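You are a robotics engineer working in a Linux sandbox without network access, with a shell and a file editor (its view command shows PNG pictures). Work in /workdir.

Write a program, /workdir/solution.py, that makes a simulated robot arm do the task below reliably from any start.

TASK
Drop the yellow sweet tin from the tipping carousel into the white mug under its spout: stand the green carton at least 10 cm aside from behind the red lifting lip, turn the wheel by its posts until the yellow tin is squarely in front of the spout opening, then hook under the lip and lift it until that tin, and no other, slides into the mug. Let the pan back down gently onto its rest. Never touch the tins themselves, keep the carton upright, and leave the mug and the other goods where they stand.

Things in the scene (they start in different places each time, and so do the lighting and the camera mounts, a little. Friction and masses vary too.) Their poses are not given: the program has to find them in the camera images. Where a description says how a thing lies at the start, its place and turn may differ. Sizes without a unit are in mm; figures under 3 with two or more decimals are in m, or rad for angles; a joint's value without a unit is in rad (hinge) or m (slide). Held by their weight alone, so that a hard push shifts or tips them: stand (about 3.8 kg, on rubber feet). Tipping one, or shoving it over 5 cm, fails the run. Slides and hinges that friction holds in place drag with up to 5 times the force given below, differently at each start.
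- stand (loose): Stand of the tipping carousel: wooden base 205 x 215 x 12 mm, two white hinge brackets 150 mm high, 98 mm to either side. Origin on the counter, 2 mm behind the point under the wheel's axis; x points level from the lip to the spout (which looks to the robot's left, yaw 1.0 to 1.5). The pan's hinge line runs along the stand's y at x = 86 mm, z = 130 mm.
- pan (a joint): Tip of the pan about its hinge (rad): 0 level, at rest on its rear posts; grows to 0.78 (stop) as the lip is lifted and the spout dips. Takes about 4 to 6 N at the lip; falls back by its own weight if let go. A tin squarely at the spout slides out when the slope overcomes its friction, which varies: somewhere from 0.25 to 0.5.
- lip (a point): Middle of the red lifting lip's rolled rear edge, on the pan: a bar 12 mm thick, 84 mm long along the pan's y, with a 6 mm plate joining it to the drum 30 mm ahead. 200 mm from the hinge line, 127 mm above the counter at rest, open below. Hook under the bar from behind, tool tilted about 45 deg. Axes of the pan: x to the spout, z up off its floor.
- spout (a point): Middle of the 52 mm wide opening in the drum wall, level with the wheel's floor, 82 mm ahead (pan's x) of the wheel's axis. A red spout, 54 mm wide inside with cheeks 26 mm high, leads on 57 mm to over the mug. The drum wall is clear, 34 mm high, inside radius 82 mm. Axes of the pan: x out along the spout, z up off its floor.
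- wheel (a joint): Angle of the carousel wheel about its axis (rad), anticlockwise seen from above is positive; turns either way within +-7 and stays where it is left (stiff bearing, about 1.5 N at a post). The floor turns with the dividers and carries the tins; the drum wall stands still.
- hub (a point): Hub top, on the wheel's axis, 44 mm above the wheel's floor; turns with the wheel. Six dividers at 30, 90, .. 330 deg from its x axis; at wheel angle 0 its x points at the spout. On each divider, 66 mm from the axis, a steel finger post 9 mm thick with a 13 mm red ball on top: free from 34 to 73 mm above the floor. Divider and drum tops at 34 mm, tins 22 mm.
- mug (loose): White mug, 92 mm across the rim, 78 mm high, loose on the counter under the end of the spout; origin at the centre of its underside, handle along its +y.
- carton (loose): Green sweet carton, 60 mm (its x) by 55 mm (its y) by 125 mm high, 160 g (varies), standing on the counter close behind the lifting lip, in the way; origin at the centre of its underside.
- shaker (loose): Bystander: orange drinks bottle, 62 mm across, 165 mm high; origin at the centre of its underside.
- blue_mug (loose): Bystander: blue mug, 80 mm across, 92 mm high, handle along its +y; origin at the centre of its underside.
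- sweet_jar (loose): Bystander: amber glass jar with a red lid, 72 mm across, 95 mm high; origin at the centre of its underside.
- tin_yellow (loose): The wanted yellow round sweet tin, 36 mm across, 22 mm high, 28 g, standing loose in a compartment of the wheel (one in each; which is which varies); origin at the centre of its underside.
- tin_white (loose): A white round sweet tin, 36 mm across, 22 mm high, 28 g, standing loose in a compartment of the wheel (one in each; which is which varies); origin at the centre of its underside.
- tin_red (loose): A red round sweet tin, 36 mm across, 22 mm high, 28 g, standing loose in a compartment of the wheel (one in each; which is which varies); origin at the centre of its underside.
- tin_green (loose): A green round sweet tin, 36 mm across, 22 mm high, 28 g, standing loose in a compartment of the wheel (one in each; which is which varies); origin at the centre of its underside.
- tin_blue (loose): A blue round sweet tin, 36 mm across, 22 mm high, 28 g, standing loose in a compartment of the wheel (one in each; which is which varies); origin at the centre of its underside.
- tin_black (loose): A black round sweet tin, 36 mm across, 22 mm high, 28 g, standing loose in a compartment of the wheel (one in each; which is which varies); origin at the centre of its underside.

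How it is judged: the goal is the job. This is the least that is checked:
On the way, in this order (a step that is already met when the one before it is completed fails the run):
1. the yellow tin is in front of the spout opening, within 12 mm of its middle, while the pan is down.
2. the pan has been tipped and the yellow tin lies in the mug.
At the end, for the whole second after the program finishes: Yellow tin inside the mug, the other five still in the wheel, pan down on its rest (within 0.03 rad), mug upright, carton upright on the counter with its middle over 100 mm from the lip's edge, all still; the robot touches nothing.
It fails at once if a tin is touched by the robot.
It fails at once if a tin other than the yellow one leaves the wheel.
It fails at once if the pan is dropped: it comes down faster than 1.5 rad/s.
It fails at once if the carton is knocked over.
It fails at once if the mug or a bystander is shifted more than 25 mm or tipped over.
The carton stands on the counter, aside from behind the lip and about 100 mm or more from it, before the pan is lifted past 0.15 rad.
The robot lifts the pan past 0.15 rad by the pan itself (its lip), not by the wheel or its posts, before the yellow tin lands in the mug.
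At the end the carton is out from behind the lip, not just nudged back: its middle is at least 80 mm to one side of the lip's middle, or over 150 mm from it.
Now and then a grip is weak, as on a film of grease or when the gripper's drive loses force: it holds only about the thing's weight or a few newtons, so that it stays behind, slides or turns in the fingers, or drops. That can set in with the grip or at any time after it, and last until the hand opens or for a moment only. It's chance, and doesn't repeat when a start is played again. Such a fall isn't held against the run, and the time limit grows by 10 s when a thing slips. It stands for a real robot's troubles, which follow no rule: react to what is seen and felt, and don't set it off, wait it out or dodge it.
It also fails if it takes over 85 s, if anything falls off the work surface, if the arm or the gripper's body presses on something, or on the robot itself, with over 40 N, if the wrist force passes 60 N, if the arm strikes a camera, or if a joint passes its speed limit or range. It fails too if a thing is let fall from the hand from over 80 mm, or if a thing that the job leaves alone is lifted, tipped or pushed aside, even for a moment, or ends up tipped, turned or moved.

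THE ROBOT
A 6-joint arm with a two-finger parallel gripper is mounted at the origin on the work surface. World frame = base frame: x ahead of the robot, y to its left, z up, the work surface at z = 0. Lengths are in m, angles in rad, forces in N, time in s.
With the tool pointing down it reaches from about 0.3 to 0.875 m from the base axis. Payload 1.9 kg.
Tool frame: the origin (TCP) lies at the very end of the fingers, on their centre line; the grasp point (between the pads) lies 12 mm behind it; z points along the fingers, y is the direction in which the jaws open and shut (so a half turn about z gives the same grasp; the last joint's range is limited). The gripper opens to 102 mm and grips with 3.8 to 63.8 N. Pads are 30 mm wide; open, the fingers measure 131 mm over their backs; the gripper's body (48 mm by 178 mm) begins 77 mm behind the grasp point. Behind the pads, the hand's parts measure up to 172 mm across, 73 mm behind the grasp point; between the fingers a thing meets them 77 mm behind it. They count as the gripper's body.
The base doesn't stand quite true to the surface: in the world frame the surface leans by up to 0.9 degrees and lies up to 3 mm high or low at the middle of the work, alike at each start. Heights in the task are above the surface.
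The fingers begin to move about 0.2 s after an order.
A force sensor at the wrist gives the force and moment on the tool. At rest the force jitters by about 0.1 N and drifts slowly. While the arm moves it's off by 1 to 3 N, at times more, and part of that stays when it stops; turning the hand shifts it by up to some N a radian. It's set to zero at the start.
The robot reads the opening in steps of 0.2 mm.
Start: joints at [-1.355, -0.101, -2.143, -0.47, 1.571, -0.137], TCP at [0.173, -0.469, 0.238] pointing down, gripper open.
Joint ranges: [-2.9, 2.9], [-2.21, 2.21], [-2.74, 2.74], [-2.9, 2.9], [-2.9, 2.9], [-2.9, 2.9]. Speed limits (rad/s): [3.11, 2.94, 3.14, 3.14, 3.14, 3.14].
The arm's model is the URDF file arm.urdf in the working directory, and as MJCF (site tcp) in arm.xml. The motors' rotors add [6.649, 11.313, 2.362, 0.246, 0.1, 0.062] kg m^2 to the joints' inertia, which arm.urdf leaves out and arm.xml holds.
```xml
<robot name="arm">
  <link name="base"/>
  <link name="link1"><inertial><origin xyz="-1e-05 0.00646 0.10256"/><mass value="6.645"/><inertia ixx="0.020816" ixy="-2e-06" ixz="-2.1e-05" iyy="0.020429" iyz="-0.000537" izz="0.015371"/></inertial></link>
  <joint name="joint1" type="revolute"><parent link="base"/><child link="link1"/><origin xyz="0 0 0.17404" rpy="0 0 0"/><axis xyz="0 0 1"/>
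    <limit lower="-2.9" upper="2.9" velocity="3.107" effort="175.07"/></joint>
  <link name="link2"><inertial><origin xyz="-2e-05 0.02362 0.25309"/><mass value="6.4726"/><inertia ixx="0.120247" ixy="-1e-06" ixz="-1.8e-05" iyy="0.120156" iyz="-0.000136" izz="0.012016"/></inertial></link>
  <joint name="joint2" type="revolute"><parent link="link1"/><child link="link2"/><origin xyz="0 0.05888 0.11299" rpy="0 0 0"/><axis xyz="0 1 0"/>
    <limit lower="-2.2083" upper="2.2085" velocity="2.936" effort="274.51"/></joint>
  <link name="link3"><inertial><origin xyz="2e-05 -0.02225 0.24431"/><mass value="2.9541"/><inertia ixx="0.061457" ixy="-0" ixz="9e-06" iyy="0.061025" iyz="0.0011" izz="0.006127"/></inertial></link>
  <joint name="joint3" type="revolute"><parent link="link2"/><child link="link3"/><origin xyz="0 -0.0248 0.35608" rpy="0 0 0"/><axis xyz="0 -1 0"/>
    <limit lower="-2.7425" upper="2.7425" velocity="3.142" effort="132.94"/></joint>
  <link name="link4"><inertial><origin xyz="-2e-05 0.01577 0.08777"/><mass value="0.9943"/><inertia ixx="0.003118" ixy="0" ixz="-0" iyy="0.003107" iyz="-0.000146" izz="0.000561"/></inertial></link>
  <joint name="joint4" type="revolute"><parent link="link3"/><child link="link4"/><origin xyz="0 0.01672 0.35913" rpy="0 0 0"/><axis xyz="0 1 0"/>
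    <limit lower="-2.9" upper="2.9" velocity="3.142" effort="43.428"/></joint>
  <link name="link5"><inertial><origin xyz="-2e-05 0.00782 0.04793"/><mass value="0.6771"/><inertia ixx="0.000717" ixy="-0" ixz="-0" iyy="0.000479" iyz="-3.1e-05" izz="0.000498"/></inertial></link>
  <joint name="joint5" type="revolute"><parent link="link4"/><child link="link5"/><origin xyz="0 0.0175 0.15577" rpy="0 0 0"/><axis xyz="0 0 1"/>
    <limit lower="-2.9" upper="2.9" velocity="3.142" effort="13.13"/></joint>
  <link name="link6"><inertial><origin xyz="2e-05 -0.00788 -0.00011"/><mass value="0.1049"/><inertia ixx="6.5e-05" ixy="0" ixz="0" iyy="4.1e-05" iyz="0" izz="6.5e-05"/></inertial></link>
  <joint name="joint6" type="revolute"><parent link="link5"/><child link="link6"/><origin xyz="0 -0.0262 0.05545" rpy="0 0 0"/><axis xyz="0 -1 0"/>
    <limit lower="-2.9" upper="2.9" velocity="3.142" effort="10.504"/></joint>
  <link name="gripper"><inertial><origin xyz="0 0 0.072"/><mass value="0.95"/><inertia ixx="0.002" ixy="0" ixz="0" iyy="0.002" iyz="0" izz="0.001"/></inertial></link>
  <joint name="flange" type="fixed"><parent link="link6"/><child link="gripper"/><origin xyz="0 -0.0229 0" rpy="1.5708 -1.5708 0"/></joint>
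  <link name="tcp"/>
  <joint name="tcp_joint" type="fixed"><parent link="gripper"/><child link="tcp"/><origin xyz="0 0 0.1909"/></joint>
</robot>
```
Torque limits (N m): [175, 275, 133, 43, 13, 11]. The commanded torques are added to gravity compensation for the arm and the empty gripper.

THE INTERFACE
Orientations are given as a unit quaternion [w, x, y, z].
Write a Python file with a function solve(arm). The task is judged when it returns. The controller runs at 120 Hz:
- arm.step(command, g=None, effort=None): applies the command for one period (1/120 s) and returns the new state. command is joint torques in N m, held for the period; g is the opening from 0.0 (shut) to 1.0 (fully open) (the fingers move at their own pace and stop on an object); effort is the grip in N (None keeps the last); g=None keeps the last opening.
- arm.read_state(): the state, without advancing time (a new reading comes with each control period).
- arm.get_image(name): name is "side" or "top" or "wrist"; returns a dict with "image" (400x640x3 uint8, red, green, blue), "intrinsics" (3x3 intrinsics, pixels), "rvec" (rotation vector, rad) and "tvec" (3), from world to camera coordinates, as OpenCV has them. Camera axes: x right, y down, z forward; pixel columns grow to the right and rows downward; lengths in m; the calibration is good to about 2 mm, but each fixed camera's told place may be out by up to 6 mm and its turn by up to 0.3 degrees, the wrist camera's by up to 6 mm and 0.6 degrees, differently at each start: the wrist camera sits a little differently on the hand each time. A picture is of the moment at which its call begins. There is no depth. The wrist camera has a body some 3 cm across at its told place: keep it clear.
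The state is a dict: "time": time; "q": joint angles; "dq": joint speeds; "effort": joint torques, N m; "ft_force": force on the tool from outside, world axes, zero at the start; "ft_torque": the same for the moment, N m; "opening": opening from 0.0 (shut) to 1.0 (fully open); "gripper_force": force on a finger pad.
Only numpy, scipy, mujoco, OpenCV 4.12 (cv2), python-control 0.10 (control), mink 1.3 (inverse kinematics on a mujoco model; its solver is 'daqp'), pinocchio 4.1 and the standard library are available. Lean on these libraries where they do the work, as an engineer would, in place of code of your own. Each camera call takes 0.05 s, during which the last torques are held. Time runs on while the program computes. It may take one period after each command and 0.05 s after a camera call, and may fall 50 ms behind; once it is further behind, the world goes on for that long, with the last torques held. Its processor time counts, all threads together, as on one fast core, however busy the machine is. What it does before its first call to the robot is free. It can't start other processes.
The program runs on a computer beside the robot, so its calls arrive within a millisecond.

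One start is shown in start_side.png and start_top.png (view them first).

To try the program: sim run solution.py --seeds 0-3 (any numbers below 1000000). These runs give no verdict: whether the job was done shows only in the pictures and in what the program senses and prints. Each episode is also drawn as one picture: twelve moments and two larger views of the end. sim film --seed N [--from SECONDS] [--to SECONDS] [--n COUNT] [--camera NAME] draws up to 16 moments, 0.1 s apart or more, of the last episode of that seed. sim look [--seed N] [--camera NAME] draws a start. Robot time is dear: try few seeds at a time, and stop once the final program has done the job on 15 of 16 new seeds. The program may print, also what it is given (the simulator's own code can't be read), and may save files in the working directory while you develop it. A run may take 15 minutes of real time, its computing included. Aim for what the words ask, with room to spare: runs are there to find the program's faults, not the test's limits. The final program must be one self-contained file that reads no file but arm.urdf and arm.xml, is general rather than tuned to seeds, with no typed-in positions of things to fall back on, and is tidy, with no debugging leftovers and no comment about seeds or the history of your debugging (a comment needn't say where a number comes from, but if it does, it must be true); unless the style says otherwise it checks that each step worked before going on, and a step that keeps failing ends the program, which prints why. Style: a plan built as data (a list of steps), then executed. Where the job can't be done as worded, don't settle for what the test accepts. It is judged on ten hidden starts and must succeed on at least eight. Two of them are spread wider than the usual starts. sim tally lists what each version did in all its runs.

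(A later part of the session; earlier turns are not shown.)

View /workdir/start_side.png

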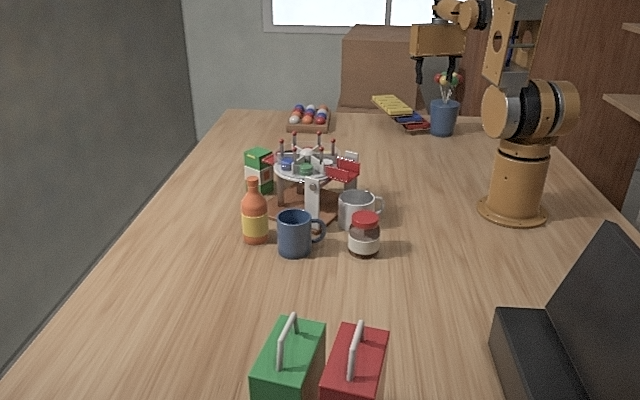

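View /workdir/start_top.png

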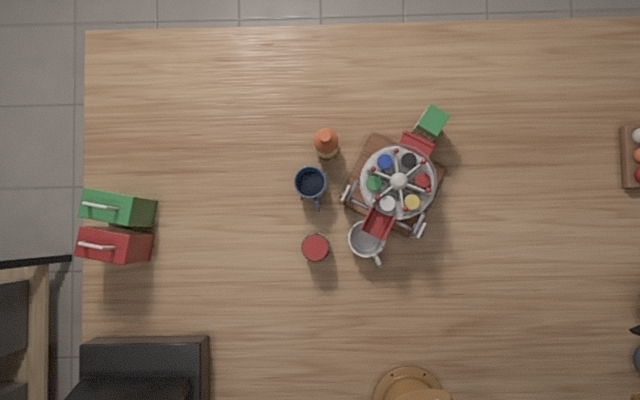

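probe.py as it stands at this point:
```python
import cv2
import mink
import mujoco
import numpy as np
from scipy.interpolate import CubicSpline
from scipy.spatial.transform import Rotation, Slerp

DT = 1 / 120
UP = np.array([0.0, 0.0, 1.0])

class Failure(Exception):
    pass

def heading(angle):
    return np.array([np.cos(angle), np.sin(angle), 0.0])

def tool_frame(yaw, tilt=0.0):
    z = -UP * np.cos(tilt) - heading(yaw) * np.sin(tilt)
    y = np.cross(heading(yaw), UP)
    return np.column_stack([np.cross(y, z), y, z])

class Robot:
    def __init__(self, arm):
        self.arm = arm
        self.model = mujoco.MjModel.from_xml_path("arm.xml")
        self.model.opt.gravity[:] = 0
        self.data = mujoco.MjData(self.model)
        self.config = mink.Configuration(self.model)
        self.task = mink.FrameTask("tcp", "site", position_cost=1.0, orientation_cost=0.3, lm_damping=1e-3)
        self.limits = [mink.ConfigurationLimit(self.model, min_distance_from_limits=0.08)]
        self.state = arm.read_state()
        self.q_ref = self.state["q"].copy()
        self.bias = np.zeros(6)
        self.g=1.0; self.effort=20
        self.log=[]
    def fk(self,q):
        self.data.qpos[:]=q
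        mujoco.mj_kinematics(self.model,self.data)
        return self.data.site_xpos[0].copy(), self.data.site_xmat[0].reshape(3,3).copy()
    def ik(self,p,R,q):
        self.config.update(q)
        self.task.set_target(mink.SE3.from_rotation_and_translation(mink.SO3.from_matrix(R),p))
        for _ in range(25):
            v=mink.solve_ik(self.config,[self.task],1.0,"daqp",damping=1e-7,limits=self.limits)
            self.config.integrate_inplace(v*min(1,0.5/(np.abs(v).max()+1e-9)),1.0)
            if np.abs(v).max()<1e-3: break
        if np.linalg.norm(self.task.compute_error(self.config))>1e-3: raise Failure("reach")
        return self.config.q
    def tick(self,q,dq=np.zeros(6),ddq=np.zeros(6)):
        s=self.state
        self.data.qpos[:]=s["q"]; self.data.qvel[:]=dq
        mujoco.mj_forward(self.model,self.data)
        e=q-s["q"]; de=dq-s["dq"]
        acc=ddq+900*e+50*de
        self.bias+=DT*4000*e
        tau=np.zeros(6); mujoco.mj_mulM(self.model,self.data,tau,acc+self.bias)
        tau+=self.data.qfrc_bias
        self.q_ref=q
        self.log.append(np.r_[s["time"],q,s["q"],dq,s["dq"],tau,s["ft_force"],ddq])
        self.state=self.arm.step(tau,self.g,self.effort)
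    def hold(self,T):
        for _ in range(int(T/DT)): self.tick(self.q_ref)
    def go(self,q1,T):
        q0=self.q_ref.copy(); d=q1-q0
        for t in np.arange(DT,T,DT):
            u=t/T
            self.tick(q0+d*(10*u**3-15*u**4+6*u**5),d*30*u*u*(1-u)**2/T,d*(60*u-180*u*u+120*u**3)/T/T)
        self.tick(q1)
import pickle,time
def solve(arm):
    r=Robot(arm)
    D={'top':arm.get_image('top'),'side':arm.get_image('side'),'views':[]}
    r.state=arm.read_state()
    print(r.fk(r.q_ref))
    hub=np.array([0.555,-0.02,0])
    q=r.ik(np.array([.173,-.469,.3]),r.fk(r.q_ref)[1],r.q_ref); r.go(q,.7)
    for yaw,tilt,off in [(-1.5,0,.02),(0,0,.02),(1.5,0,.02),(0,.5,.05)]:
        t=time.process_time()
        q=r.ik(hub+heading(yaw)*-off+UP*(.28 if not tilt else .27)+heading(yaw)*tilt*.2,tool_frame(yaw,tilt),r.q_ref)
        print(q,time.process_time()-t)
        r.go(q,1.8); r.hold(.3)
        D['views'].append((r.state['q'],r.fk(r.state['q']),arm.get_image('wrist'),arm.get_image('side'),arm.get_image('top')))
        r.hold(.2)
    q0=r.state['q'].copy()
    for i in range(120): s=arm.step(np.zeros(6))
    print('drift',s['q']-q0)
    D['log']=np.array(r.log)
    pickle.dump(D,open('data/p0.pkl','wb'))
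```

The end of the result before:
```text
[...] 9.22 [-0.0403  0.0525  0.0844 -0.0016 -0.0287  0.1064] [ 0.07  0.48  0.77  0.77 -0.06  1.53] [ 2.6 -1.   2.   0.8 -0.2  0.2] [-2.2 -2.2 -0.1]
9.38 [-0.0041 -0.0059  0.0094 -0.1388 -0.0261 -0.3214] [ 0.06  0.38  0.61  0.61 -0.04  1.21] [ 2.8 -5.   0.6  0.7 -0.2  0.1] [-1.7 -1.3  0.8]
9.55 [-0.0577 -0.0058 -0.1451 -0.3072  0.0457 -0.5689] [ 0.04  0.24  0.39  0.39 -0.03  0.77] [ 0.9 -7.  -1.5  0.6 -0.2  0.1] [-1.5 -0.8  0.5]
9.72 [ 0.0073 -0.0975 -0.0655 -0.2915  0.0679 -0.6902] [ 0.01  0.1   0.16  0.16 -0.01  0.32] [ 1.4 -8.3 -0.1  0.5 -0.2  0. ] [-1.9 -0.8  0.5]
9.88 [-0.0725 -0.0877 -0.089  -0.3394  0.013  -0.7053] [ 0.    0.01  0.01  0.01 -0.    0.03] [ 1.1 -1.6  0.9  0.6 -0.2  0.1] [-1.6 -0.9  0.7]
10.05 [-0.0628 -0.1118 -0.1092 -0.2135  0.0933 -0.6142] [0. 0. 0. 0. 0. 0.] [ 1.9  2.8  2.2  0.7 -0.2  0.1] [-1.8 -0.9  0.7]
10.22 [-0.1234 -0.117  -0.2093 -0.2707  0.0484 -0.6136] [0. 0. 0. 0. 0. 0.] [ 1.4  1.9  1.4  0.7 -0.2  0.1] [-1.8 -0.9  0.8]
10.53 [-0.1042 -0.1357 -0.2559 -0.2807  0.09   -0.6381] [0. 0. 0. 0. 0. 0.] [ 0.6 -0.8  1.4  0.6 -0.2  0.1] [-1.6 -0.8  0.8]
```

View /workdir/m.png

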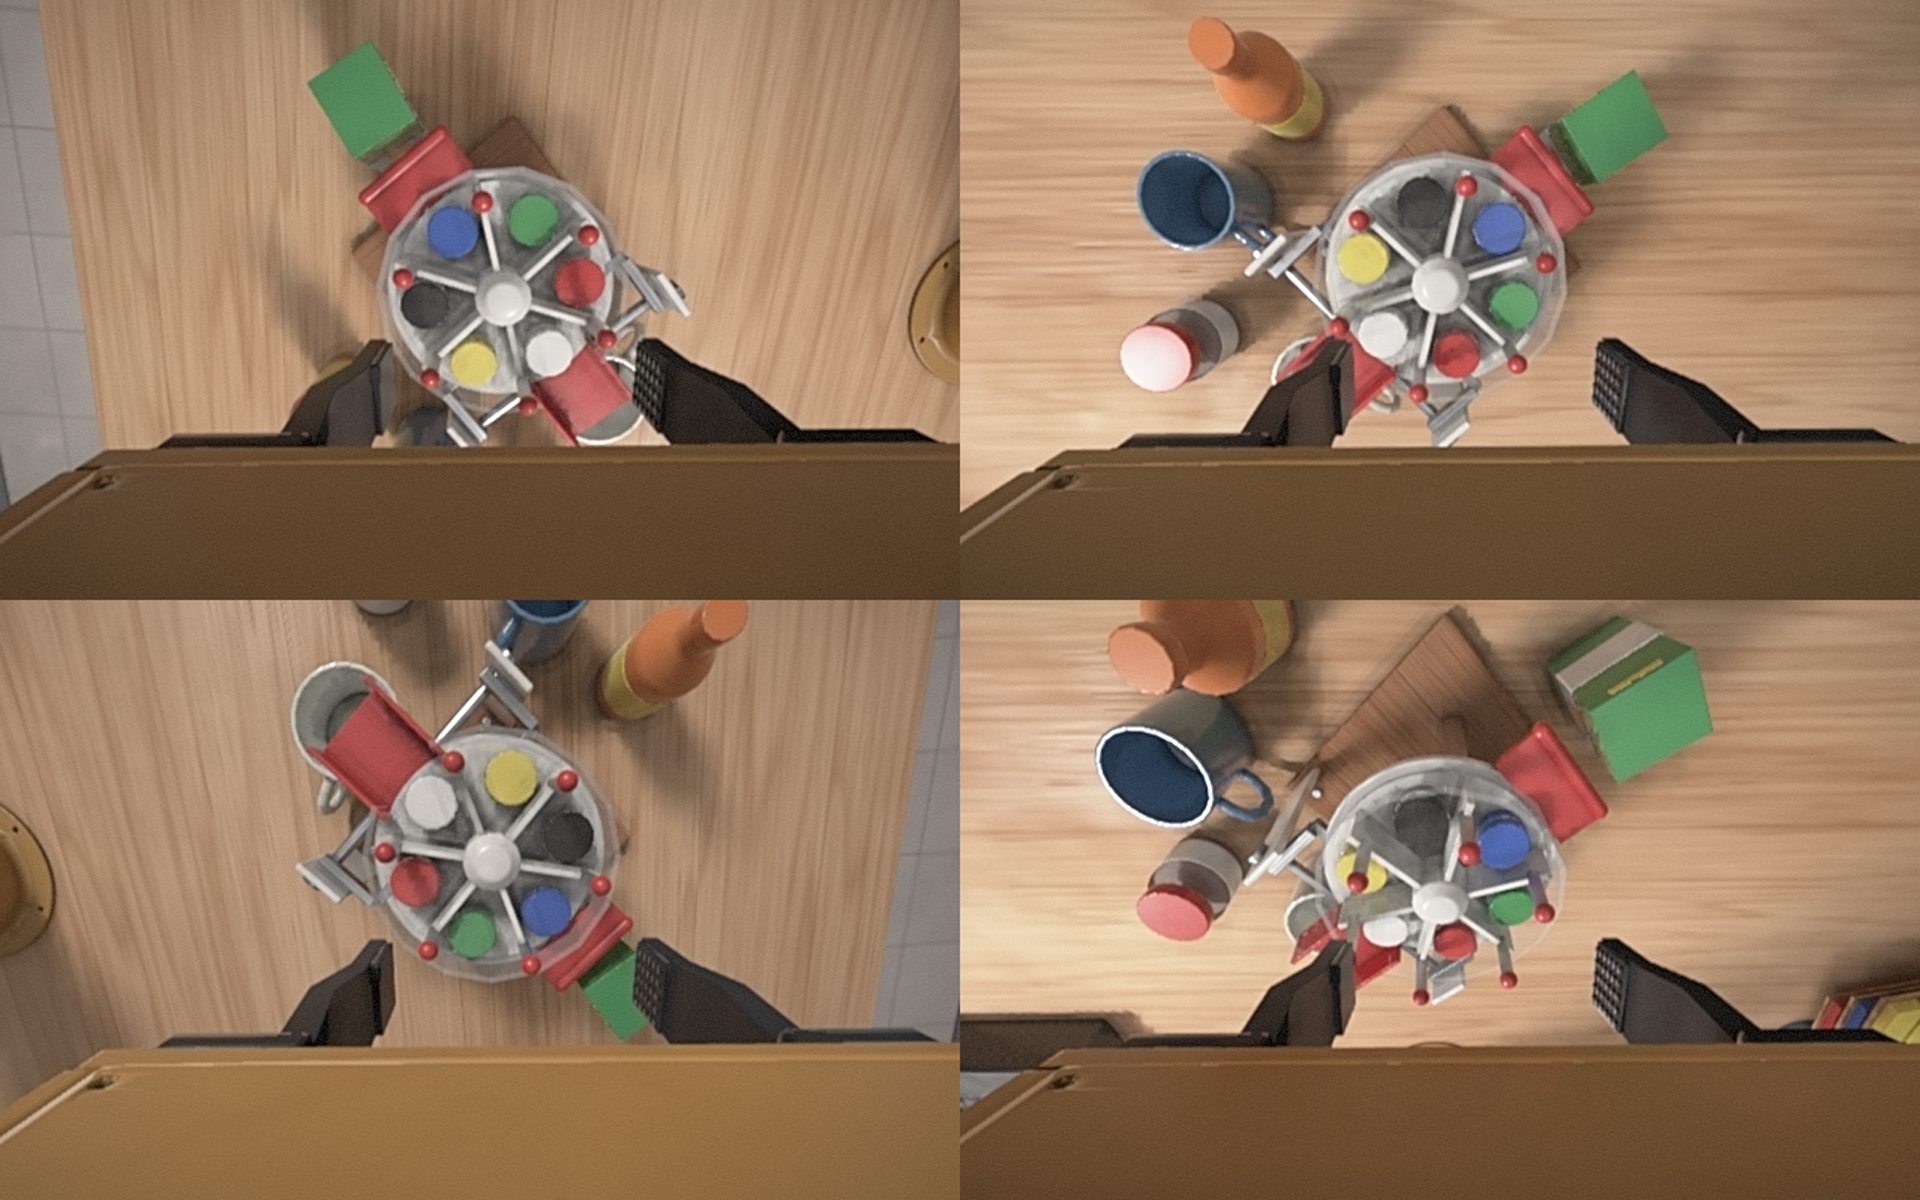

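```bash
cd /workdir; cat > solution.py <<'E'
"""Drop the yellow tin from the tipping carousel into the mug under its spout.

The job is the list PLAN at the end of the file. Each step has an action and a
check, and is tried again when the check fails.

Carousel frame: origin on the wheel's axis at the level of the wheel's floor,
x towards the spout, z up.
"""
from dataclasses import dataclass, replace
from typing import Callable

import cv2
import mink
import mujoco
import numpy as np
from scipy.interpolate import CubicSpline
from scipy.optimize import least_squares
from scipy.spatial.transform import Rotation

cv2.setNumThreads(1)

DT = 1 / 120
UP = np.array([0.0, 0.0, 1.0])

# Carousel and carton, in m.
FLOOR_HEIGHT = 0.130
BALL_RING, BALL_HEIGHT, BALL_RADIUS = 0.066, 0.0665, 0.0065
DRUM_RADIUS, SPOUT_END, SPOUT_HALF_WIDTH = 0.082, 0.139, 0.027
HINGE = np.array([0.084, 0.0, 0.0])
LIP = np.array([-0.116, 0.0, -0.003])
LIP_RADIUS, LIP_HALF_LENGTH = 0.006, 0.042
TIN_RADIUS, TIN_HEIGHT = 0.018, 0.022
MUG_RADIUS = 0.046
CARTON_HEIGHT = 0.125

# Gripper, in m.
FULL_OPENING, PAD_HALF_WIDTH, GRASP_SETBACK = 0.102, 0.015, 0.012

# Choices of the plan, in m and rad.
TRAVEL_HEIGHT = 0.255
CARTON_ASIDE, CARTON_GRIP_DEPTH, CARTON_LIFT = 0.185, 0.048, 0.012
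ALIGNMENT_TOLERANCE = 0.003
HOOK_DEPTH = 0.018
FIRST_TIP, TIP_STEP, LAST_TIP = 0.20, 0.04, 0.72


class StepFailed(Exception):
    """An action could not be completed, or its check did not pass."""


class OutOfReach(StepFailed):
    """The arm cannot take the pose asked for."""


def require(condition, reason):
    if not condition:
        raise StepFailed(reason)


# ------------------------------------------------------------------ geometry

def wrap(angle, period=2 * np.pi):
    return (angle + period / 2) % period - period / 2


def heading(angle):
    """Level unit vector(s) at the given angle(s) about z."""
    return np.stack([np.cos(angle), np.sin(angle), np.zeros_like(angle)], axis=-1)


def bearing(vector):
    return np.arctan2(vector[..., 1], vector[..., 0])


def turn(x=0.0, y=0.0, z=0.0):
    return Rotation.from_rotvec([x, y, z]).as_matrix()


def tool_frame(yaw, tilt=0.0):
    """Fingers down, camera side facing `yaw`, fingers leaning that way by `tilt`."""
    return turn(z=yaw) @ turn(y=-tilt) @ np.diag([1.0, -1.0, -1.0])


def rectangle(x0, x1, half_width, z=0.0):
    return np.array([[x0, -half_width, z], [x1, -half_width, z],
                     [x1, half_width, z], [x0, half_width, z]])


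@dataclass(frozen=True)
class Carousel:
    origin: np.ndarray
    yaw: float
    wheel: float = 0.0          # world bearing of one of the posts
    lean: tuple = (0.0, 0.0)    # of the counter, about world x and y

    @property
    def axes(self):
        return turn(*self.lean) @ turn(z=self.yaw)

    def to_world(self, points, tip=0.0):
        """Points fixed to the pan, with the pan tipped by `tip`."""
        tipped = (np.asarray(points) - HINGE) @ turn(y=tip).T + HINGE
        return tipped @ self.axes.T + self.origin

    def to_local(self, points):
        return (points - self.origin) @ self.axes

    def ball(self, angle, tip=0.0):
        """Centre of the ball of a post standing at world bearing `angle`."""
        return self.to_world(BALL_RING * heading(angle - self.yaw) + BALL_HEIGHT * UP, tip)

    @property
    def posts(self):
        return self.wheel + np.arange(6) * np.pi / 3


# -------------------------------------------------------------------- vision

@dataclass(frozen=True)
class View:
    image: np.ndarray
    intrinsics: np.ndarray
    rotation: np.ndarray
    translation: np.ndarray

    @classmethod
    def of(cls, shot):
        return cls(shot["image"], np.array(shot["intrinsics"]),
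                   Rotation.from_rotvec(np.ravel(shot["rvec"])).as_matrix(), np.ravel(shot["tvec"]))

    def corrected(self, mount):
        """This view with a mounting error (rotation vector, shift) taken out."""
        fix = turn(*mount[:3])
        return replace(self, rotation=fix @ self.rotation, translation=fix @ self.translation + mount[3:])

    @property
    def centre(self):
        return -self.rotation.T @ self.translation

    def project(self, points):
        rays = (points @ self.rotation.T + self.translation) @ self.intrinsics.T
        return rays[..., :2] / rays[..., 2:]

    def on_plane(self, pixels, height):
        """World points at `height` that are seen at `pixels`."""
        pixels = np.reshape(pixels, (-1, 2))
        rays = np.c_[pixels, np.ones(len(pixels))] @ np.linalg.inv(self.intrinsics).T @ self.rotation
        return self.centre + rays * ((height - self.centre[2]) / rays[:, 2:])

    def sample(self, layer, grid):
        """Values of an image layer at a 2-D grid of world points."""
        return cv2.remap(layer, self.project(grid).astype(np.float32), None, cv2.INTER_LINEAR)

    def region(self, points):
        """Mask of the convex outline of some world points."""
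        mask = np.zeros(self.image.shape[:2], np.uint8)
        cv2.fillConvexPoly(mask, cv2.convexHull(np.round(self.project(points)).astype(np.int32)), 1)
        return mask

    def mask(self, colour):
        """Mask of one colour, judged by channel ratios so that brightness matters little."""
        r, g, b = cv2.split(cv2.GaussianBlur(self.image, (3, 3), 0.6).astype(np.float32) + 1)
        if colour == "red":
            hit = (r - np.maximum(g, b) - np.maximum(g - b, 0) > 0.27 * r) & (r > 45)
        elif colour == "green":
            hit = (g > 1.15 * r) & (g > 1.1 * b) & (g > 30)
        elif colour == "yellow":
            hit = (g > 0.84 * r) & (g < 1.1 * r) & (b < 0.68 * g) & (g > 45)
        else:
            hit = np.maximum(np.maximum(r, g), b) < 1.22 * np.minimum(np.minimum(r, g), b)
        return hit.astype(np.uint8)


def outlines(mask, min_area):
    """Outlines of the patches of a mask, largest first."""
    found = cv2.findContours(mask, cv2.RETR_EXTERNAL, cv2.CHAIN_APPROX_NONE)[0]
    return sorted((c for c in found if cv2.contourArea(c) >= min_area), key=cv2.contourArea, reverse=True)


def centroid(outline):
    moments = cv2.moments(outline)
    return np.array([moments["m10"], moments["m01"]]) / moments["m00"]


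def level_grid(xs, ys, z):
    x, y = np.meshgrid(xs, ys)
    return np.dstack([x, y, np.full_like(x, z)])


def find_carousel(view):
    """Rough pose from overhead: a grey disc between a red lip and a red spout."""
    cell, half = 0.005, 32
    grid = level_grid(np.arange(0.1, 1.0, cell), np.arange(-0.55, 0.55, cell), FLOOR_HEIGHT)
    red, grey = (view.sample(view.mask(c).astype(np.float32), grid) for c in ("red", "grey"))

    def coverage(layer, outline):
        kernel = np.zeros((2 * half + 1,) * 2, np.float32)
        cv2.fillConvexPoly(kernel, np.round(outline[:, :2] / cell + half).astype(np.int32), 1)
        return cv2.filter2D(layer, -1, kernel / kernel.sum(), borderType=cv2.BORDER_CONSTANT)

    disc = coverage(grey, DRUM_RADIUS * heading(np.linspace(0, 2 * np.pi, 24)))
    lip = rectangle(LIP[0] - 0.004, -0.090, LIP_HALF_LENGTH)
    spout = rectangle(DRUM_RADIUS + 0.003, SPOUT_END, SPOUT_HALF_WIDTH)
    best, pose = 0.0, None
    for yaw in np.linspace(-np.pi, np.pi, 48, endpoint=False):
        score = disc * coverage(red, lip @ turn(z=yaw).T) * coverage(red, spout @ turn(z=yaw).T)
        if score.max() > best:
            best, pose = score.max(), Carousel(grid[np.unravel_index(score.argmax(), score.shape)], yaw)
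    require(best > 0.1, "no carousel in the top picture")
    return pose


def find_balls(view, carousel):
    """Pixels of the posts' red balls; those that run into other red things are left out."""
    centre = carousel.to_world(BALL_HEIGHT * UP)
    pixels = []
    for outline in outlines(view.mask("red"), 30):
        point = view.on_plane(centroid(outline), centre[2])[0]
        depth = (view.rotation @ point + view.translation)[2]
        radius = BALL_RADIUS * view.intrinsics[0, 0] / depth
        enclosing = cv2.minEnclosingCircle(outline)[1]
        if (0.7 < enclosing / radius < 1.3 and cv2.contourArea(outline) > 0.7 * np.pi * enclosing ** 2
                and abs(np.linalg.norm(point - centre) - BALL_RING) < 0.03):
            pixels.append(centroid(outline))
    require(len(pixels) >= 3, "too few posts in sight")
    return np.array(pixels)


def ball_errors(view, pixels, carousel, tip=0.0):
    """Pixel offset of each sighted ball from the nearest ball of the model."""
    offsets = pixels[:, None] - view.project(carousel.ball(carousel.posts, tip))
    return offsets[np.arange(len(pixels)), np.linalg.norm(offsets, axis=2).argmin(axis=1)]


def fit_wheel(view, carousel):
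    """Level position and angle of the wheel from one view."""
    pixels = find_balls(view, carousel)

    def pose(x):
        return replace(carousel, origin=carousel.origin + [x[0], x[1], 0.0], wheel=x[2])

    fit = min((least_squares(lambda x: ball_errors(view, pixels, pose(x)).ravel(), [0.0, 0.0, start],
                             x_scale=[1, 1, 15], loss="soft_l1", max_nfev=25)
               for start in np.arange(3) * np.pi / 9), key=lambda f: f.cost)
    require(np.median(np.abs(fit.fun)) < 3.0, "the posts seen do not make up the wheel")
    return pose(fit.x)


def calibrate(views, carousel):
    """Fit the wheel's pose and the wrist camera's mounting error to several views."""
    carousel = fit_wheel(views[0], carousel)
    sightings = [find_balls(view, carousel) for view in views]
    # Origin (3), wheel angle, lean (2), camera turn (3), camera shift (3).
    spread = np.array([0.02, 0.02, 0.004, 0.3] + [0.008] * 2 + [0.007] * 3 + [0.004] * 3)

    def unpack(x):
        x = x * spread
        return replace(carousel, origin=carousel.origin + x[:3], wheel=carousel.wheel + x[3],
                       lean=tuple(x[4:6])), x[6:]

    def errors(x):
        pose, mount = unpack(x)
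        return np.concatenate([ball_errors(view.corrected(mount), pixels, pose).ravel()
                               for view, pixels in zip(views, sightings)])

    fit = least_squares(lambda x: np.r_[errors(x) / 0.4, x], np.zeros(len(spread)), loss="soft_l1", max_nfev=60)
    require(np.median(np.abs(errors(fit.x))) < 1.0, "the close views of the wheel disagree")
    return unpack(fit.x)


def fit_yaw(view, carousel):
    """The stand's yaw, from the bearing of the lip's middle as seen from over the hub."""
    angles = np.linspace(-0.7, 0.7, 281)
    radii = np.linspace(0.104, 0.114, 6)
    arcs = -radii[:, None, None] * heading(angles) + LIP[2] * UP
    profile = view.sample(view.mask("red").astype(np.float32), carousel.to_world(arcs)).mean(axis=0)
    length = profile.sum() * (angles[1] - angles[0]) * radii.mean()
    require(abs(length - 2 * LIP_HALF_LENGTH) < 0.014, "the lip is not where it should be")
    return replace(carousel, yaw=carousel.yaw + np.average(angles, weights=profile))


def find_yellow_tin(view, carousel):
    """Middle of the yellow tin's lid in the carousel frame, or None if the wheel lacks it."""
    height = carousel.origin[2] + TIN_HEIGHT
    for outline in outlines(view.mask("yellow"), 100):
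        rim = carousel.to_local(view.on_plane(outline, height))
        middle, radius = cv2.minEnclosingCircle(1000 * rim[:, :2].astype(np.float32))
        if np.hypot(*middle) / 1000 < DRUM_RADIUS and 0.8 < radius / 1000 / TIN_RADIUS < 1.4:
            return carousel.to_local(view.on_plane(centroid(outline), height))[0]
    return None


def find_carton(view, near, height):
    """Middle, yaw and longer side of the green patch of carton size nearest to `near`."""
    found = []
    for outline in outlines(view.mask("green"), 150):
        points = 1000 * view.on_plane(outline, height)[:, :2]
        middle, sides, degrees = cv2.minAreaRect(points.astype(np.float32))
        middle = np.r_[np.divide(middle, 1000), height]
        if 46 < min(sides) and max(sides) < 110 and np.linalg.norm(middle - near) < 0.15:
            found.append((middle, np.radians(degrees), max(sides) / 1000))
    require(found, "the carton is not in sight")
    return min(found, key=lambda carton: np.linalg.norm(carton[0] - near))


def clutter(view, points):
    """Share of the outline of `points` that does not have the counter's colour."""
    image = cv2.GaussianBlur(view.image, (5, 5), 0).astype(np.float32) + 1
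    chroma = image / image.sum(axis=2, keepdims=True)
    counter = np.median(chroma[::8, ::8].reshape(-1, 3), axis=0)
    inside = chroma[view.region(points) > 0]
    return np.mean(np.linalg.norm(inside - counter, axis=1) > 0.06) if len(inside) else 1.0


# -------------------------------------------------------------------- motion

class Robot:
    """Computed-torque tracking of joint paths, with the gripper and the cameras."""

    KP = np.array([900.0, 900, 900, 1100, 1400, 1400])
    KD = np.array([50.0, 50, 50, 55, 60, 60])
    KI = 5 * KP
    FRICTION = np.array([1.5, 1.8, 1.3, 0.6, 0.12, 0.15])
    TORQUE_LIMIT = np.array([120.0, 180, 90, 30, 9, 7])
    JOINT_SPEED = np.array([1.5, 1.3, 1.5, 1.8, 1.8, 2.3])

    def __init__(self, arm):
        self.arm = arm
        self.model = mujoco.MjModel.from_xml_path("arm.xml")
        self.model.opt.gravity[:] = 0
        self.data = mujoco.MjData(self.model)
        self.config = mink.Configuration(self.model)
        # The roll about the fingers is what gives way when the last joint runs out of range.
        self.task = mink.FrameTask("tcp", "site", position_cost=1.0, orientation_cost=[0.3, 0.3, 0.01])
        self.limits = [mink.ConfigurationLimit(self.model, min_distance_from_limits=0.08)]
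        self.state = arm.read_state()
        self.target = self.state["q"].copy()
        self.integral = np.zeros(6)
        self.opening, self.effort = 1.0, 20.0

    def pose(self):
        """Commanded position and orientation of the tool."""
        self.data.qpos[:] = self.target
        mujoco.mj_kinematics(self.model, self.data)
        return self.data.site("tcp").xpos.copy(), self.data.site("tcp").xmat.reshape(3, 3).copy()

    def inverse(self, position, frame, seed, roll_slack):
        self.config.update(seed)
        self.task.set_target(mink.SE3.from_rotation_and_translation(mink.SO3.from_matrix(frame), position))
        for _ in range(30):
            step = mink.solve_ik(self.config, [self.task], 1.0, "daqp", damping=1e-7, limits=self.limits)
            size = np.abs(step).max()
            self.config.integrate_inplace(step * 0.4 / max(size, 0.4), 1.0)
            if size < 1e-3:
                break
        error = np.abs(self.task.compute_error(self.config))
        if error[:3].max() > 5e-4 or error[3:5].max() > 0.01 or error[5] > roll_slack or self.config.q[2] > -0.3:
            raise OutOfReach(f"cannot reach {np.round(position, 3)}")
        return self.config.q

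    def solve_path(self, poses, seed=None, roll_slack=0.01):
        """Joint angles along a list of poses, elbow up."""
        if seed is None:
            position, frame = poses[0]
            base = bearing(position) - 0.12
            roll = np.clip(wrap(base - bearing(frame[:, 0])), -2.8, 2.8)
            seed = np.array([base, 0.2, -1.7, -0.33, np.pi / 2, roll])
        path = []
        for position, frame in poses:
            seed = self.inverse(position, frame, seed, roll_slack)
            path.append(seed)
        return np.array(path)

    def command(self, feedforward, dq=0.0):
        """One period's torque for the wanted acceleration and speed, plus the integral term."""
        self.data.qpos[:], self.data.qvel[:] = self.state["q"], dq
        mujoco.mj_forward(self.model, self.data)
        torque = np.zeros(6)
        mujoco.mj_mulM(self.model, self.data, torque, feedforward + self.integral)
        torque += self.data.qfrc_bias + self.FRICTION * np.tanh(dq / 0.02)
        self.state = self.arm.step(np.clip(torque, -self.TORQUE_LIMIT, self.TORQUE_LIMIT), self.opening, self.effort)

    def track(self, q, dq=0.0, ddq=0.0):
        error = q - self.state["q"]
        self.integral += DT * self.KI * error
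        self.target = q
        self.command(ddq + self.KP * error + self.KD * (dq - self.state["dq"]), dq)

    def hold(self, duration):
        """Stand still, ending on a steady torque that is safe to keep while looking or computing."""
        self.state = self.arm.read_state()
        for _ in range(round(duration / DT)):
            self.track(self.target)
        self.command(np.zeros(6))

    def follow(self, path, duration=0.0, force_limit=20.0):
        """Run smoothly through evenly spaced joint angles; False if stopped by the wrist force."""
        knots = np.linspace(0, 1, len(path))
        spline = CubicSpline(knots, path)
        duration = max(duration, 0.3, 1.875 * np.max(np.abs(spline(knots, 1)) / self.JOINT_SPEED))
        u = np.linspace(0, 1, round(duration / DT) + 1)[1:]
        s = 10 * u ** 3 - 15 * u ** 4 + 6 * u ** 5
        ds = (30 * u ** 2 * (1 - u) ** 2 / duration)[:, None]
        dds = (60 * u * (1 - u) * (1 - 2 * u) / duration ** 2)[:, None]
        samples = zip(spline(s), spline(s, 1) * ds, spline(s, 2) * ds ** 2 + spline(s, 1) * dds)
        self.state = self.arm.read_state()
        force = self.state["ft_force"].copy()
        for sample in samples:
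            self.track(*sample)
            if np.linalg.norm(self.state["ft_force"] - force) > force_limit:
                self.target = self.state["q"].copy()
                self.hold(0.2)
                return False
        self.hold(0.05)
        return True

    def travel(self, q):
        """Move in joint space between two poses above everything on the counter."""
        swing = np.abs(q - self.target)[:5].max()
        require(self.follow([self.target, q], 0.5 + 0.9 * np.sqrt(swing), 30.0), "bumped into something")

    def trace(self, poses, duration, force_limit=20.0, roll_slack=0.01):
        """Move through evenly spaced poses that start at the present one."""
        path = self.solve_path(poses[1:], self.target, roll_slack)
        return self.follow([self.target, *path], duration, force_limit)

    def line(self, goal, duration, force_limit=20.0):
        """Move straight, keeping the orientation; False if stopped by the wrist force."""
        start, frame = self.pose()
        count = 2 + int(np.linalg.norm(goal - start) / 0.02)
        return self.trace([(p, frame) for p in np.linspace(start, goal, count)], duration, force_limit, 0.2)

    def rise(self):
        position = self.pose()[0]
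        if position[2] < TRAVEL_HEIGHT - 0.005:
            distance = TRAVEL_HEIGHT - position[2]
            require(self.line(position + distance * UP, 0.5 + 4 * distance), "caught on something while rising")

    def set_fingers(self, width, effort=20.0):
        self.opening, self.effort = width / FULL_OPENING, effort

    def move_fingers(self, width, effort=20.0):
        """Open or close, wait for the fingers to stop, and return the gap between them."""
        self.set_fingers(width, effort)
        self.hold(0.3)
        for _ in range(20):
            before = self.gap
            self.hold(0.1)
            if abs(self.gap - before) < 3e-4:
                break
        return self.gap

    @property
    def gap(self):
        return self.state["opening"] * FULL_OPENING

    def picture(self, camera):
        self.hold(0.1)
        return View.of(self.arm.get_image(camera))


def first_reachable(plan, options):
    """The first option that `plan` can solve, and its solution."""
    for option in options:
        try:
            return option, plan(option)
        except OutOfReach:
            continue
    raise StepFailed("out of the arm's reach")


# ----------------------------------------------------------------------- job

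class Job:
    """The actions and checks of the plan, and what has been measured so far."""

    def __init__(self, arm):
        self.robot = Robot(arm)
        self.mount = np.zeros(6)
        self.camera_offset = None
        self.overview = None
        self.carousel = None
        self.carton = None
        self.carton_yaw = None
        self.tin = None

    # Looking

    def look(self):
        return self.robot.picture("wrist").corrected(self.mount)

    def move_camera(self, point, distance, yaws, tilt=0.0):
        """Put the wrist camera `distance` back from `point`, at the first yaw within reach."""
        def plan(yaw):
            frame = tool_frame(yaw, tilt)
            return self.robot.solve_path([(point - frame @ (self.camera_offset + distance * UP), frame)])[0]

        self.robot.rise()
        self.robot.travel(first_reachable(plan, yaws)[1])

    def nearby_yaws(self):
        return bearing(self.robot.pose()[1][:, 0]) + np.array([0.0, 0.7, -0.7, 1.6, -1.6, np.pi])

    def find_stand(self):
        wrist = self.robot.picture("wrist")
        position, frame = self.robot.pose()
        self.camera_offset = frame.T @ (wrist.centre - position)
        self.overview = self.robot.picture("top")
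        self.carousel = find_carousel(self.overview)

    def survey(self):
        """Look at the wheel from opposite sides and aslant, which also calibrates the camera."""
        views = []
        for yaw, tilt, distance in ((-1.6, 0.0, 0.235), (1.4, 0.0, 0.235), (0.0, -0.45, 0.25)):
            hub = self.carousel.to_world(BALL_HEIGHT * UP)
            self.move_camera(hub, distance, [bearing(hub) + yaw], tilt)
            views.append(self.robot.picture("wrist"))
        self.carousel, self.mount = calibrate(views, self.carousel)
        above = views[0].corrected(self.mount)
        self.carousel = fit_yaw(above, self.carousel)
        self.tin = find_yellow_tin(above, self.carousel)

    def check_survey(self):
        require(self.tin is not None, "no yellow tin in the wheel")

    def measure_wheel(self):
        self.robot.set_fingers(FULL_OPENING)
        self.move_camera(self.carousel.to_world(BALL_HEIGHT * UP), 0.235, self.nearby_yaws())
        view = self.look()
        self.carousel = fit_yaw(view, fit_wheel(view, self.carousel))
        self.tin = find_yellow_tin(view, self.carousel)

    # The carton

    def measure_carton(self):
        """Look straight down on the carton, so that only its top is seen."""
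        if self.carton is None:
            behind_lip = self.carousel.to_world([LIP[0] - 0.05, 0.0, CARTON_HEIGHT - FLOOR_HEIGHT])
            self.carton = find_carton(self.overview, behind_lip, behind_lip[2])[0]
        for _ in range(3):
            aim = self.carton
            self.move_camera(aim, 0.305, self.carousel.yaw + np.pi + np.array([0.0, 0.7, -0.7]))
            self.carton, self.carton_yaw, side = find_carton(self.look(), aim, aim[2])
            if np.linalg.norm(self.carton - aim) < 0.02:
                break
        require(side < 0.068, "the carton does not stand upright")

    def carton_spots(self):
        """Free places for the carton's top beside the lip, nearest to the robot first."""
        start = self.carousel.to_local(self.carton)
        spots = []
        for side in (1.0, -1.0):
            spot = np.array([min(start[0], LIP[0] - 0.06), side * CARTON_ASIDE, start[2]])
            lane = [[spot[0] + dx, side * y, z] for dx in (-0.05, 0.05) for y in (0.09, CARTON_ASIDE + 0.08)
                    for z in (-FLOOR_HEIGHT, -FLOOR_HEIGHT / 2)]
            crossing = side * start[1] < -0.05
            spots.append((clutter(self.overview, self.carousel.to_world(lane)), crossing, self.carousel.to_world(spot)))
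        free = [spot for share, crossing, spot in spots if share < 0.04 and not crossing]
        require(free, "no free place for the carton")
        return sorted(free, key=np.linalg.norm)

    def move_carton(self):
        robot = self.robot
        away = self.carousel.yaw + np.pi
        frame = tool_frame(away + wrap(self.carton_yaw - away, np.pi / 2))
        grasp = self.carton - CARTON_GRIP_DEPTH * UP
        spot, _ = first_reachable(lambda p: robot.solve_path([(p + 0.13 * UP, frame)]), self.carton_spots())

        robot.set_fingers(0.082)
        robot.travel(robot.solve_path([(self.carton + 0.10 * UP, frame)])[0])
        try:
            require(robot.line(grasp, 1.3, 10.0), "the fingers met something on the way to the carton")
            require(0.050 < robot.move_fingers(0.0, 30.0) < 0.065, "the fingers did not close on the carton")
            self.carry_carton(grasp, spot - CARTON_GRIP_DEPTH * UP)
        finally:
            robot.move_fingers(0.086)
            self.carton = np.r_[robot.pose()[0][:2], self.carton[2]]
            robot.rise()

    def carry_carton(self, start, goal):
        """Carry it just clear of the counter, and set it down early if it slips."""
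        robot = self.robot
        gripped = self.look().mask("green")
        legs = 1 + int(np.linalg.norm(goal - start) / 0.07)
        try:
            for point in np.linspace(start, goal, legs + 1):
                require(robot.line(point + CARTON_LIFT * UP, 0.75, 10.0), "the carton met something")
                shift = np.count_nonzero(self.look().mask("green") != gripped) / max(gripped.sum(), 1)
                require(shift < 0.10, "the carton slipped in the fingers")
        finally:
            robot.line(robot.pose()[0] - (CARTON_LIFT + 0.006) * UP, 1.3, 5.0)

    def check_carton(self):
        self.measure_carton()
        aside = abs(self.carousel.to_local(self.carton)[1])
        require(aside > LIP_HALF_LENGTH + 0.11, f"the carton stands only {1000 * aside:.0f} mm aside")

    # The wheel

    def turn_wheel(self):
        """Hold a post's ball between the pads and lead it round the axis."""
        require(self.tin is not None, "no yellow tin in the wheel")
        robot, carousel = self.robot, self.carousel
        sweep = -bearing(self.tin)
        steps = np.linspace(0, sweep, 3 + int(abs(sweep) / 0.15))
        yaw_now = bearing(robot.pose()[1][:, 0])

        def plan(option):
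            post, flip = option
            arc = [(carousel.ball(a) - GRASP_SETBACK * UP, tool_frame(a + flip)) for a in post + steps]
            above = (np.r_[arc[0][0][:2], TRAVEL_HEIGHT], arc[0][1])
            return robot.solve_path([above] + arc)

        options = sorted(((post, flip) for post in carousel.posts for flip in (0.0, np.pi)),
                         key=lambda option: abs(wrap(sum(option) + sweep / 2 - yaw_now)))
        (post, _), path = first_reachable(plan, options)
        robot.set_fingers(0.036)
        robot.travel(path[0])
        robot.move_fingers(0.036)
        try:
            require(robot.line(carousel.ball(post) - GRASP_SETBACK * UP, 0.9, 8.0), "the fingers landed on a post")
            require(0.007 < robot.move_fingers(0.0, 12.0) < 0.017, "the fingers did not close on a post")
            require(robot.follow(path[1:], 0.8 + 1.2 * abs(sweep), 25.0), "the wheel is jammed")
        finally:
            robot.move_fingers(0.036)
            robot.rise()

    def check_wheel(self):
        self.measure_wheel()
        require(self.tin is not None, "no yellow tin in the wheel")
        require(self.tin[0] > 0 and abs(self.tin[1]) < ALIGNMENT_TOLERANCE,
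                f"the yellow tin is {np.degrees(bearing(self.tin)):.0f} deg off the spout")

    # The pan

    def hook_pose(self, tilt, tip):
        """Tool pose at which the lip's bar rests on the upper side of the fingers."""
        frame = tool_frame(self.carousel.yaw, tilt)
        return self.carousel.to_world(LIP, tip) + frame @ [-PAD_HALF_WIDTH - LIP_RADIUS, 0.0, HOOK_DEPTH], frame

    def hook_approach(self, tilt):
        """Tool poses above and behind the lip, just behind it, and under it."""
        hook, frame = self.hook_pose(tilt, 0.0)
        under = hook - 0.010 * UP
        behind = under - 0.05 * frame[:, 2]
        return [(p, frame) for p in (np.r_[behind[:2], TRAVEL_HEIGHT - 0.02], behind, under)]

    def swing_pan(self, tilt, start, end, duration):
        poses = [self.hook_pose(tilt, tip) for tip in np.linspace(start, end, 3 + int(abs(end - start) / 0.08))]
        return self.robot.trace(poses, duration, 20.0, 0.5)

    def tin_on_pan(self, view, tip):
        """Whether the yellow tin shows anywhere along its way from the hub to the spout's end."""
        way = np.vstack([rectangle(0.02, SPOUT_END - 0.005, SPOUT_HALF_WIDTH, z) for z in (0.0, TIN_HEIGHT)])
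        return bool(outlines(view.mask("yellow") & view.region(self.carousel.to_world(way, tip)), 25))

    def measure_tip(self, view, guess):
        """The pan's angle, from where the posts' balls are seen."""
        pixels = np.array([centroid(c) for c in outlines(view.mask("red"), 30)])
        tips = np.linspace(-0.1, 0.8, 91)
        require(len(pixels), "the posts are out of sight")
        misses = [np.sort(np.linalg.norm(ball_errors(view, pixels, self.carousel, t), axis=1))[:3].sum() for t in tips]
        return tips[np.argmin(misses)]

    def tip_pan(self):
        """Hook under the lip, lift by small steps until the tin has gone, and let the pan down."""
        robot = self.robot

        def plan(tilt):
            lift = [self.hook_pose(tilt, tip) for tip in (0.0, LAST_TIP / 2, LAST_TIP)]
            return robot.solve_path(self.hook_approach(tilt) + lift, roll_slack=0.45)

        tilt, path = first_reachable(plan, np.radians([45, 40, 35, 30]))
        _, (behind, _), (under, _) = self.hook_approach(tilt)
        robot.set_fingers(0.004)
        robot.travel(path[0])
        require(robot.line(behind, 1.0, 10.0), "the fingers met something behind the lip")
        try:
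            require(robot.line(under, 0.9, 8.0), "the fingers met the lip")
            self.lift_and_lower(tilt)
            robot.line(under, 0.6)
        finally:
            robot.line(behind, 0.7)
            robot.rise()

    def lift_and_lower(self, tilt):
        tip = 0.0
        self.robot.line(self.hook_pose(tilt, tip)[0], 0.6)
        try:
            for goal in np.arange(FIRST_TIP, LAST_TIP + TIP_STEP / 2, TIP_STEP):
                start, tip = tip, goal
                require(self.swing_pan(tilt, start, tip, 0.3 + 5 * (tip - start)), "the pan is jammed")
                view = self.look()
                require(abs(self.measure_tip(view, tip) - tip) < 0.1, "the pan does not follow the fingers")
                if not self.tin_on_pan(view, tip):
                    self.robot.hold(0.5)
                    return
            self.robot.hold(1.0)
        finally:
            self.swing_pan(tilt, tip, 0.0, 1.0 + 4 * tip)

    def check_mug(self):
        self.robot.set_fingers(FULL_OPENING)
        over_mug = self.carousel.to_world([SPOUT_END + 0.04, 0.0, BALL_HEIGHT])
        self.move_camera(over_mug, 0.235, self.nearby_yaws())
        view = self.look()
        require(not self.tin_on_pan(view, 0.0), "the yellow tin is still on the pan")
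        floor = MUG_RADIUS * heading(np.linspace(0, 2 * np.pi, 16)) + [SPOUT_END + 0.01, 0.0, TIN_HEIGHT - FLOOR_HEIGHT]
        require(outlines(view.mask("yellow") & view.region(self.carousel.to_world(floor)), 25),
                "the yellow tin is not seen in the mug")
        require(abs(self.measure_tip(view, 0.0)) < 0.03, "the pan is not down on its rest")


@dataclass(frozen=True)
class Step:
    name: str
    action: Callable[[Job], None]
    check: Callable[[Job], None] = lambda job: None
    tries: int = 2


PLAN = [
    Step("find the stand", Job.find_stand),
    Step("survey the carousel", Job.survey, Job.check_survey),
    Step("find the carton", Job.measure_carton),
    Step("stand the carton aside", Job.move_carton, Job.check_carton, tries=4),
    Step("turn the yellow tin to the spout", Job.turn_wheel, Job.check_wheel, tries=4),
    Step("tip the yellow tin into the mug", Job.tip_pan, Job.check_mug),
]


def run_step(job, step):
    return True


def solve(arm):
    job = Job(arm)
    for step in PLAN:
        if not run_step(job, step):
            break
    job.robot.hold(0.3)
E
cat > off1.py <<'E'
import pickle,time,solution as S,numpy as np,cv2
np.set_printoptions(precision=4,suppress=True)
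D=pickle.load(open('data/p0.pkl','rb'))
top=S.View.of(D['top']); t=time.time(); c=S.find_carousel(top); print(c,time.time()-t)
V=[S.View.of(v[2]) for v in D['views']]
t=time.time(); c2,m=S.calibrate(V,c); print(c2,m,time.time()-t)
for v in V:
    v=v.corrected(m); print(S.ball_errors(v,S.find_balls(v,c2),c2).round(1).tolist())
    try: c3=S.fit_yaw(v,c2); print(c3.yaw,S.find_yellow_tin(v,c3), S.find_carton(v,c3.to_world([-.166,0,-.005]),c3.origin[2]-.005))
    except S.StepFailed as e: print(e)
rows=[]
for v in [top,V[0],V[3]]:
    o=v.image[...,::-1].copy()
    for col,bgr in [('red',(0,0,255)),('green',(0,255,0)),('yellow',(0,255,255)),('grey',(255,200,200))]: o[v.mask(col)>0]=bgr
    rows.append(np.hstack([v.image[...,::-1],o]))
cv2.imwrite('m.png',np.vstack(rows))
E
python3 off1.py
```

View /workdir/m.png

```text
Carousel(origin=array([ 0.555, -0.005,  0.13 ]), yaw=np.float64(2.356194490192345), wheel=0.0, lean=(0.0, 0.0)) 0.4004096984863281
Carousel(origin=array([ 0.5512, -0.0069,  0.1299]), yaw=np.float64(2.356194490192345), wheel=np.float64(0.8168193453701101), lean=(np.float64(0.008741653377872416), np.float64(0.002110794302128536))) [-0.0044 -0.0021 -0.0045  0.0021  0.0027 -0.0005] 0.3510279655456543
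[[-0.2, 0.0], [0.7, 0.2], [0.0, 0.0], [-0.2, 0.3]]
2.3014872070756387 [ 0.0264 -0.0474  0.0216] (array([ 0.6584, -0.1352,  0.1249]), np.float64(0.5971247251327788), 0.06085625839233398)
[[-0.1, -0.1], [0.2, -0.2], [0.3, -0.2], [-0.0, 0.0], [0.0, 0.0]]
2.3032379958054925 [ 0.0271 -0.0492  0.0216] (array([ 0.6577, -0.132 ,  0.1249]), np.float64(0.581873600518222), 0.06451210021972656)
[[-0.6, 0.0], [0.0, 0.1], [-0.2, -0.1], [0.0, -0.1]]
2.2922063391563023 [ 0.0283 -0.0482  0.0216] (array([ 0.6543, -0.129 ,  0.1249]), np.float64(0.5918922128020183), 0.06969586181640625)
[[0.3, -0.3], [0.1, 0.2], [-0.2, 0.1], [-0.1, -0.1]]
2.3051930241256473 None (array([ 0.6622, -0.1326,  0.1249]), np.float64(0.580385758996222), 0.05895800399780273)
```

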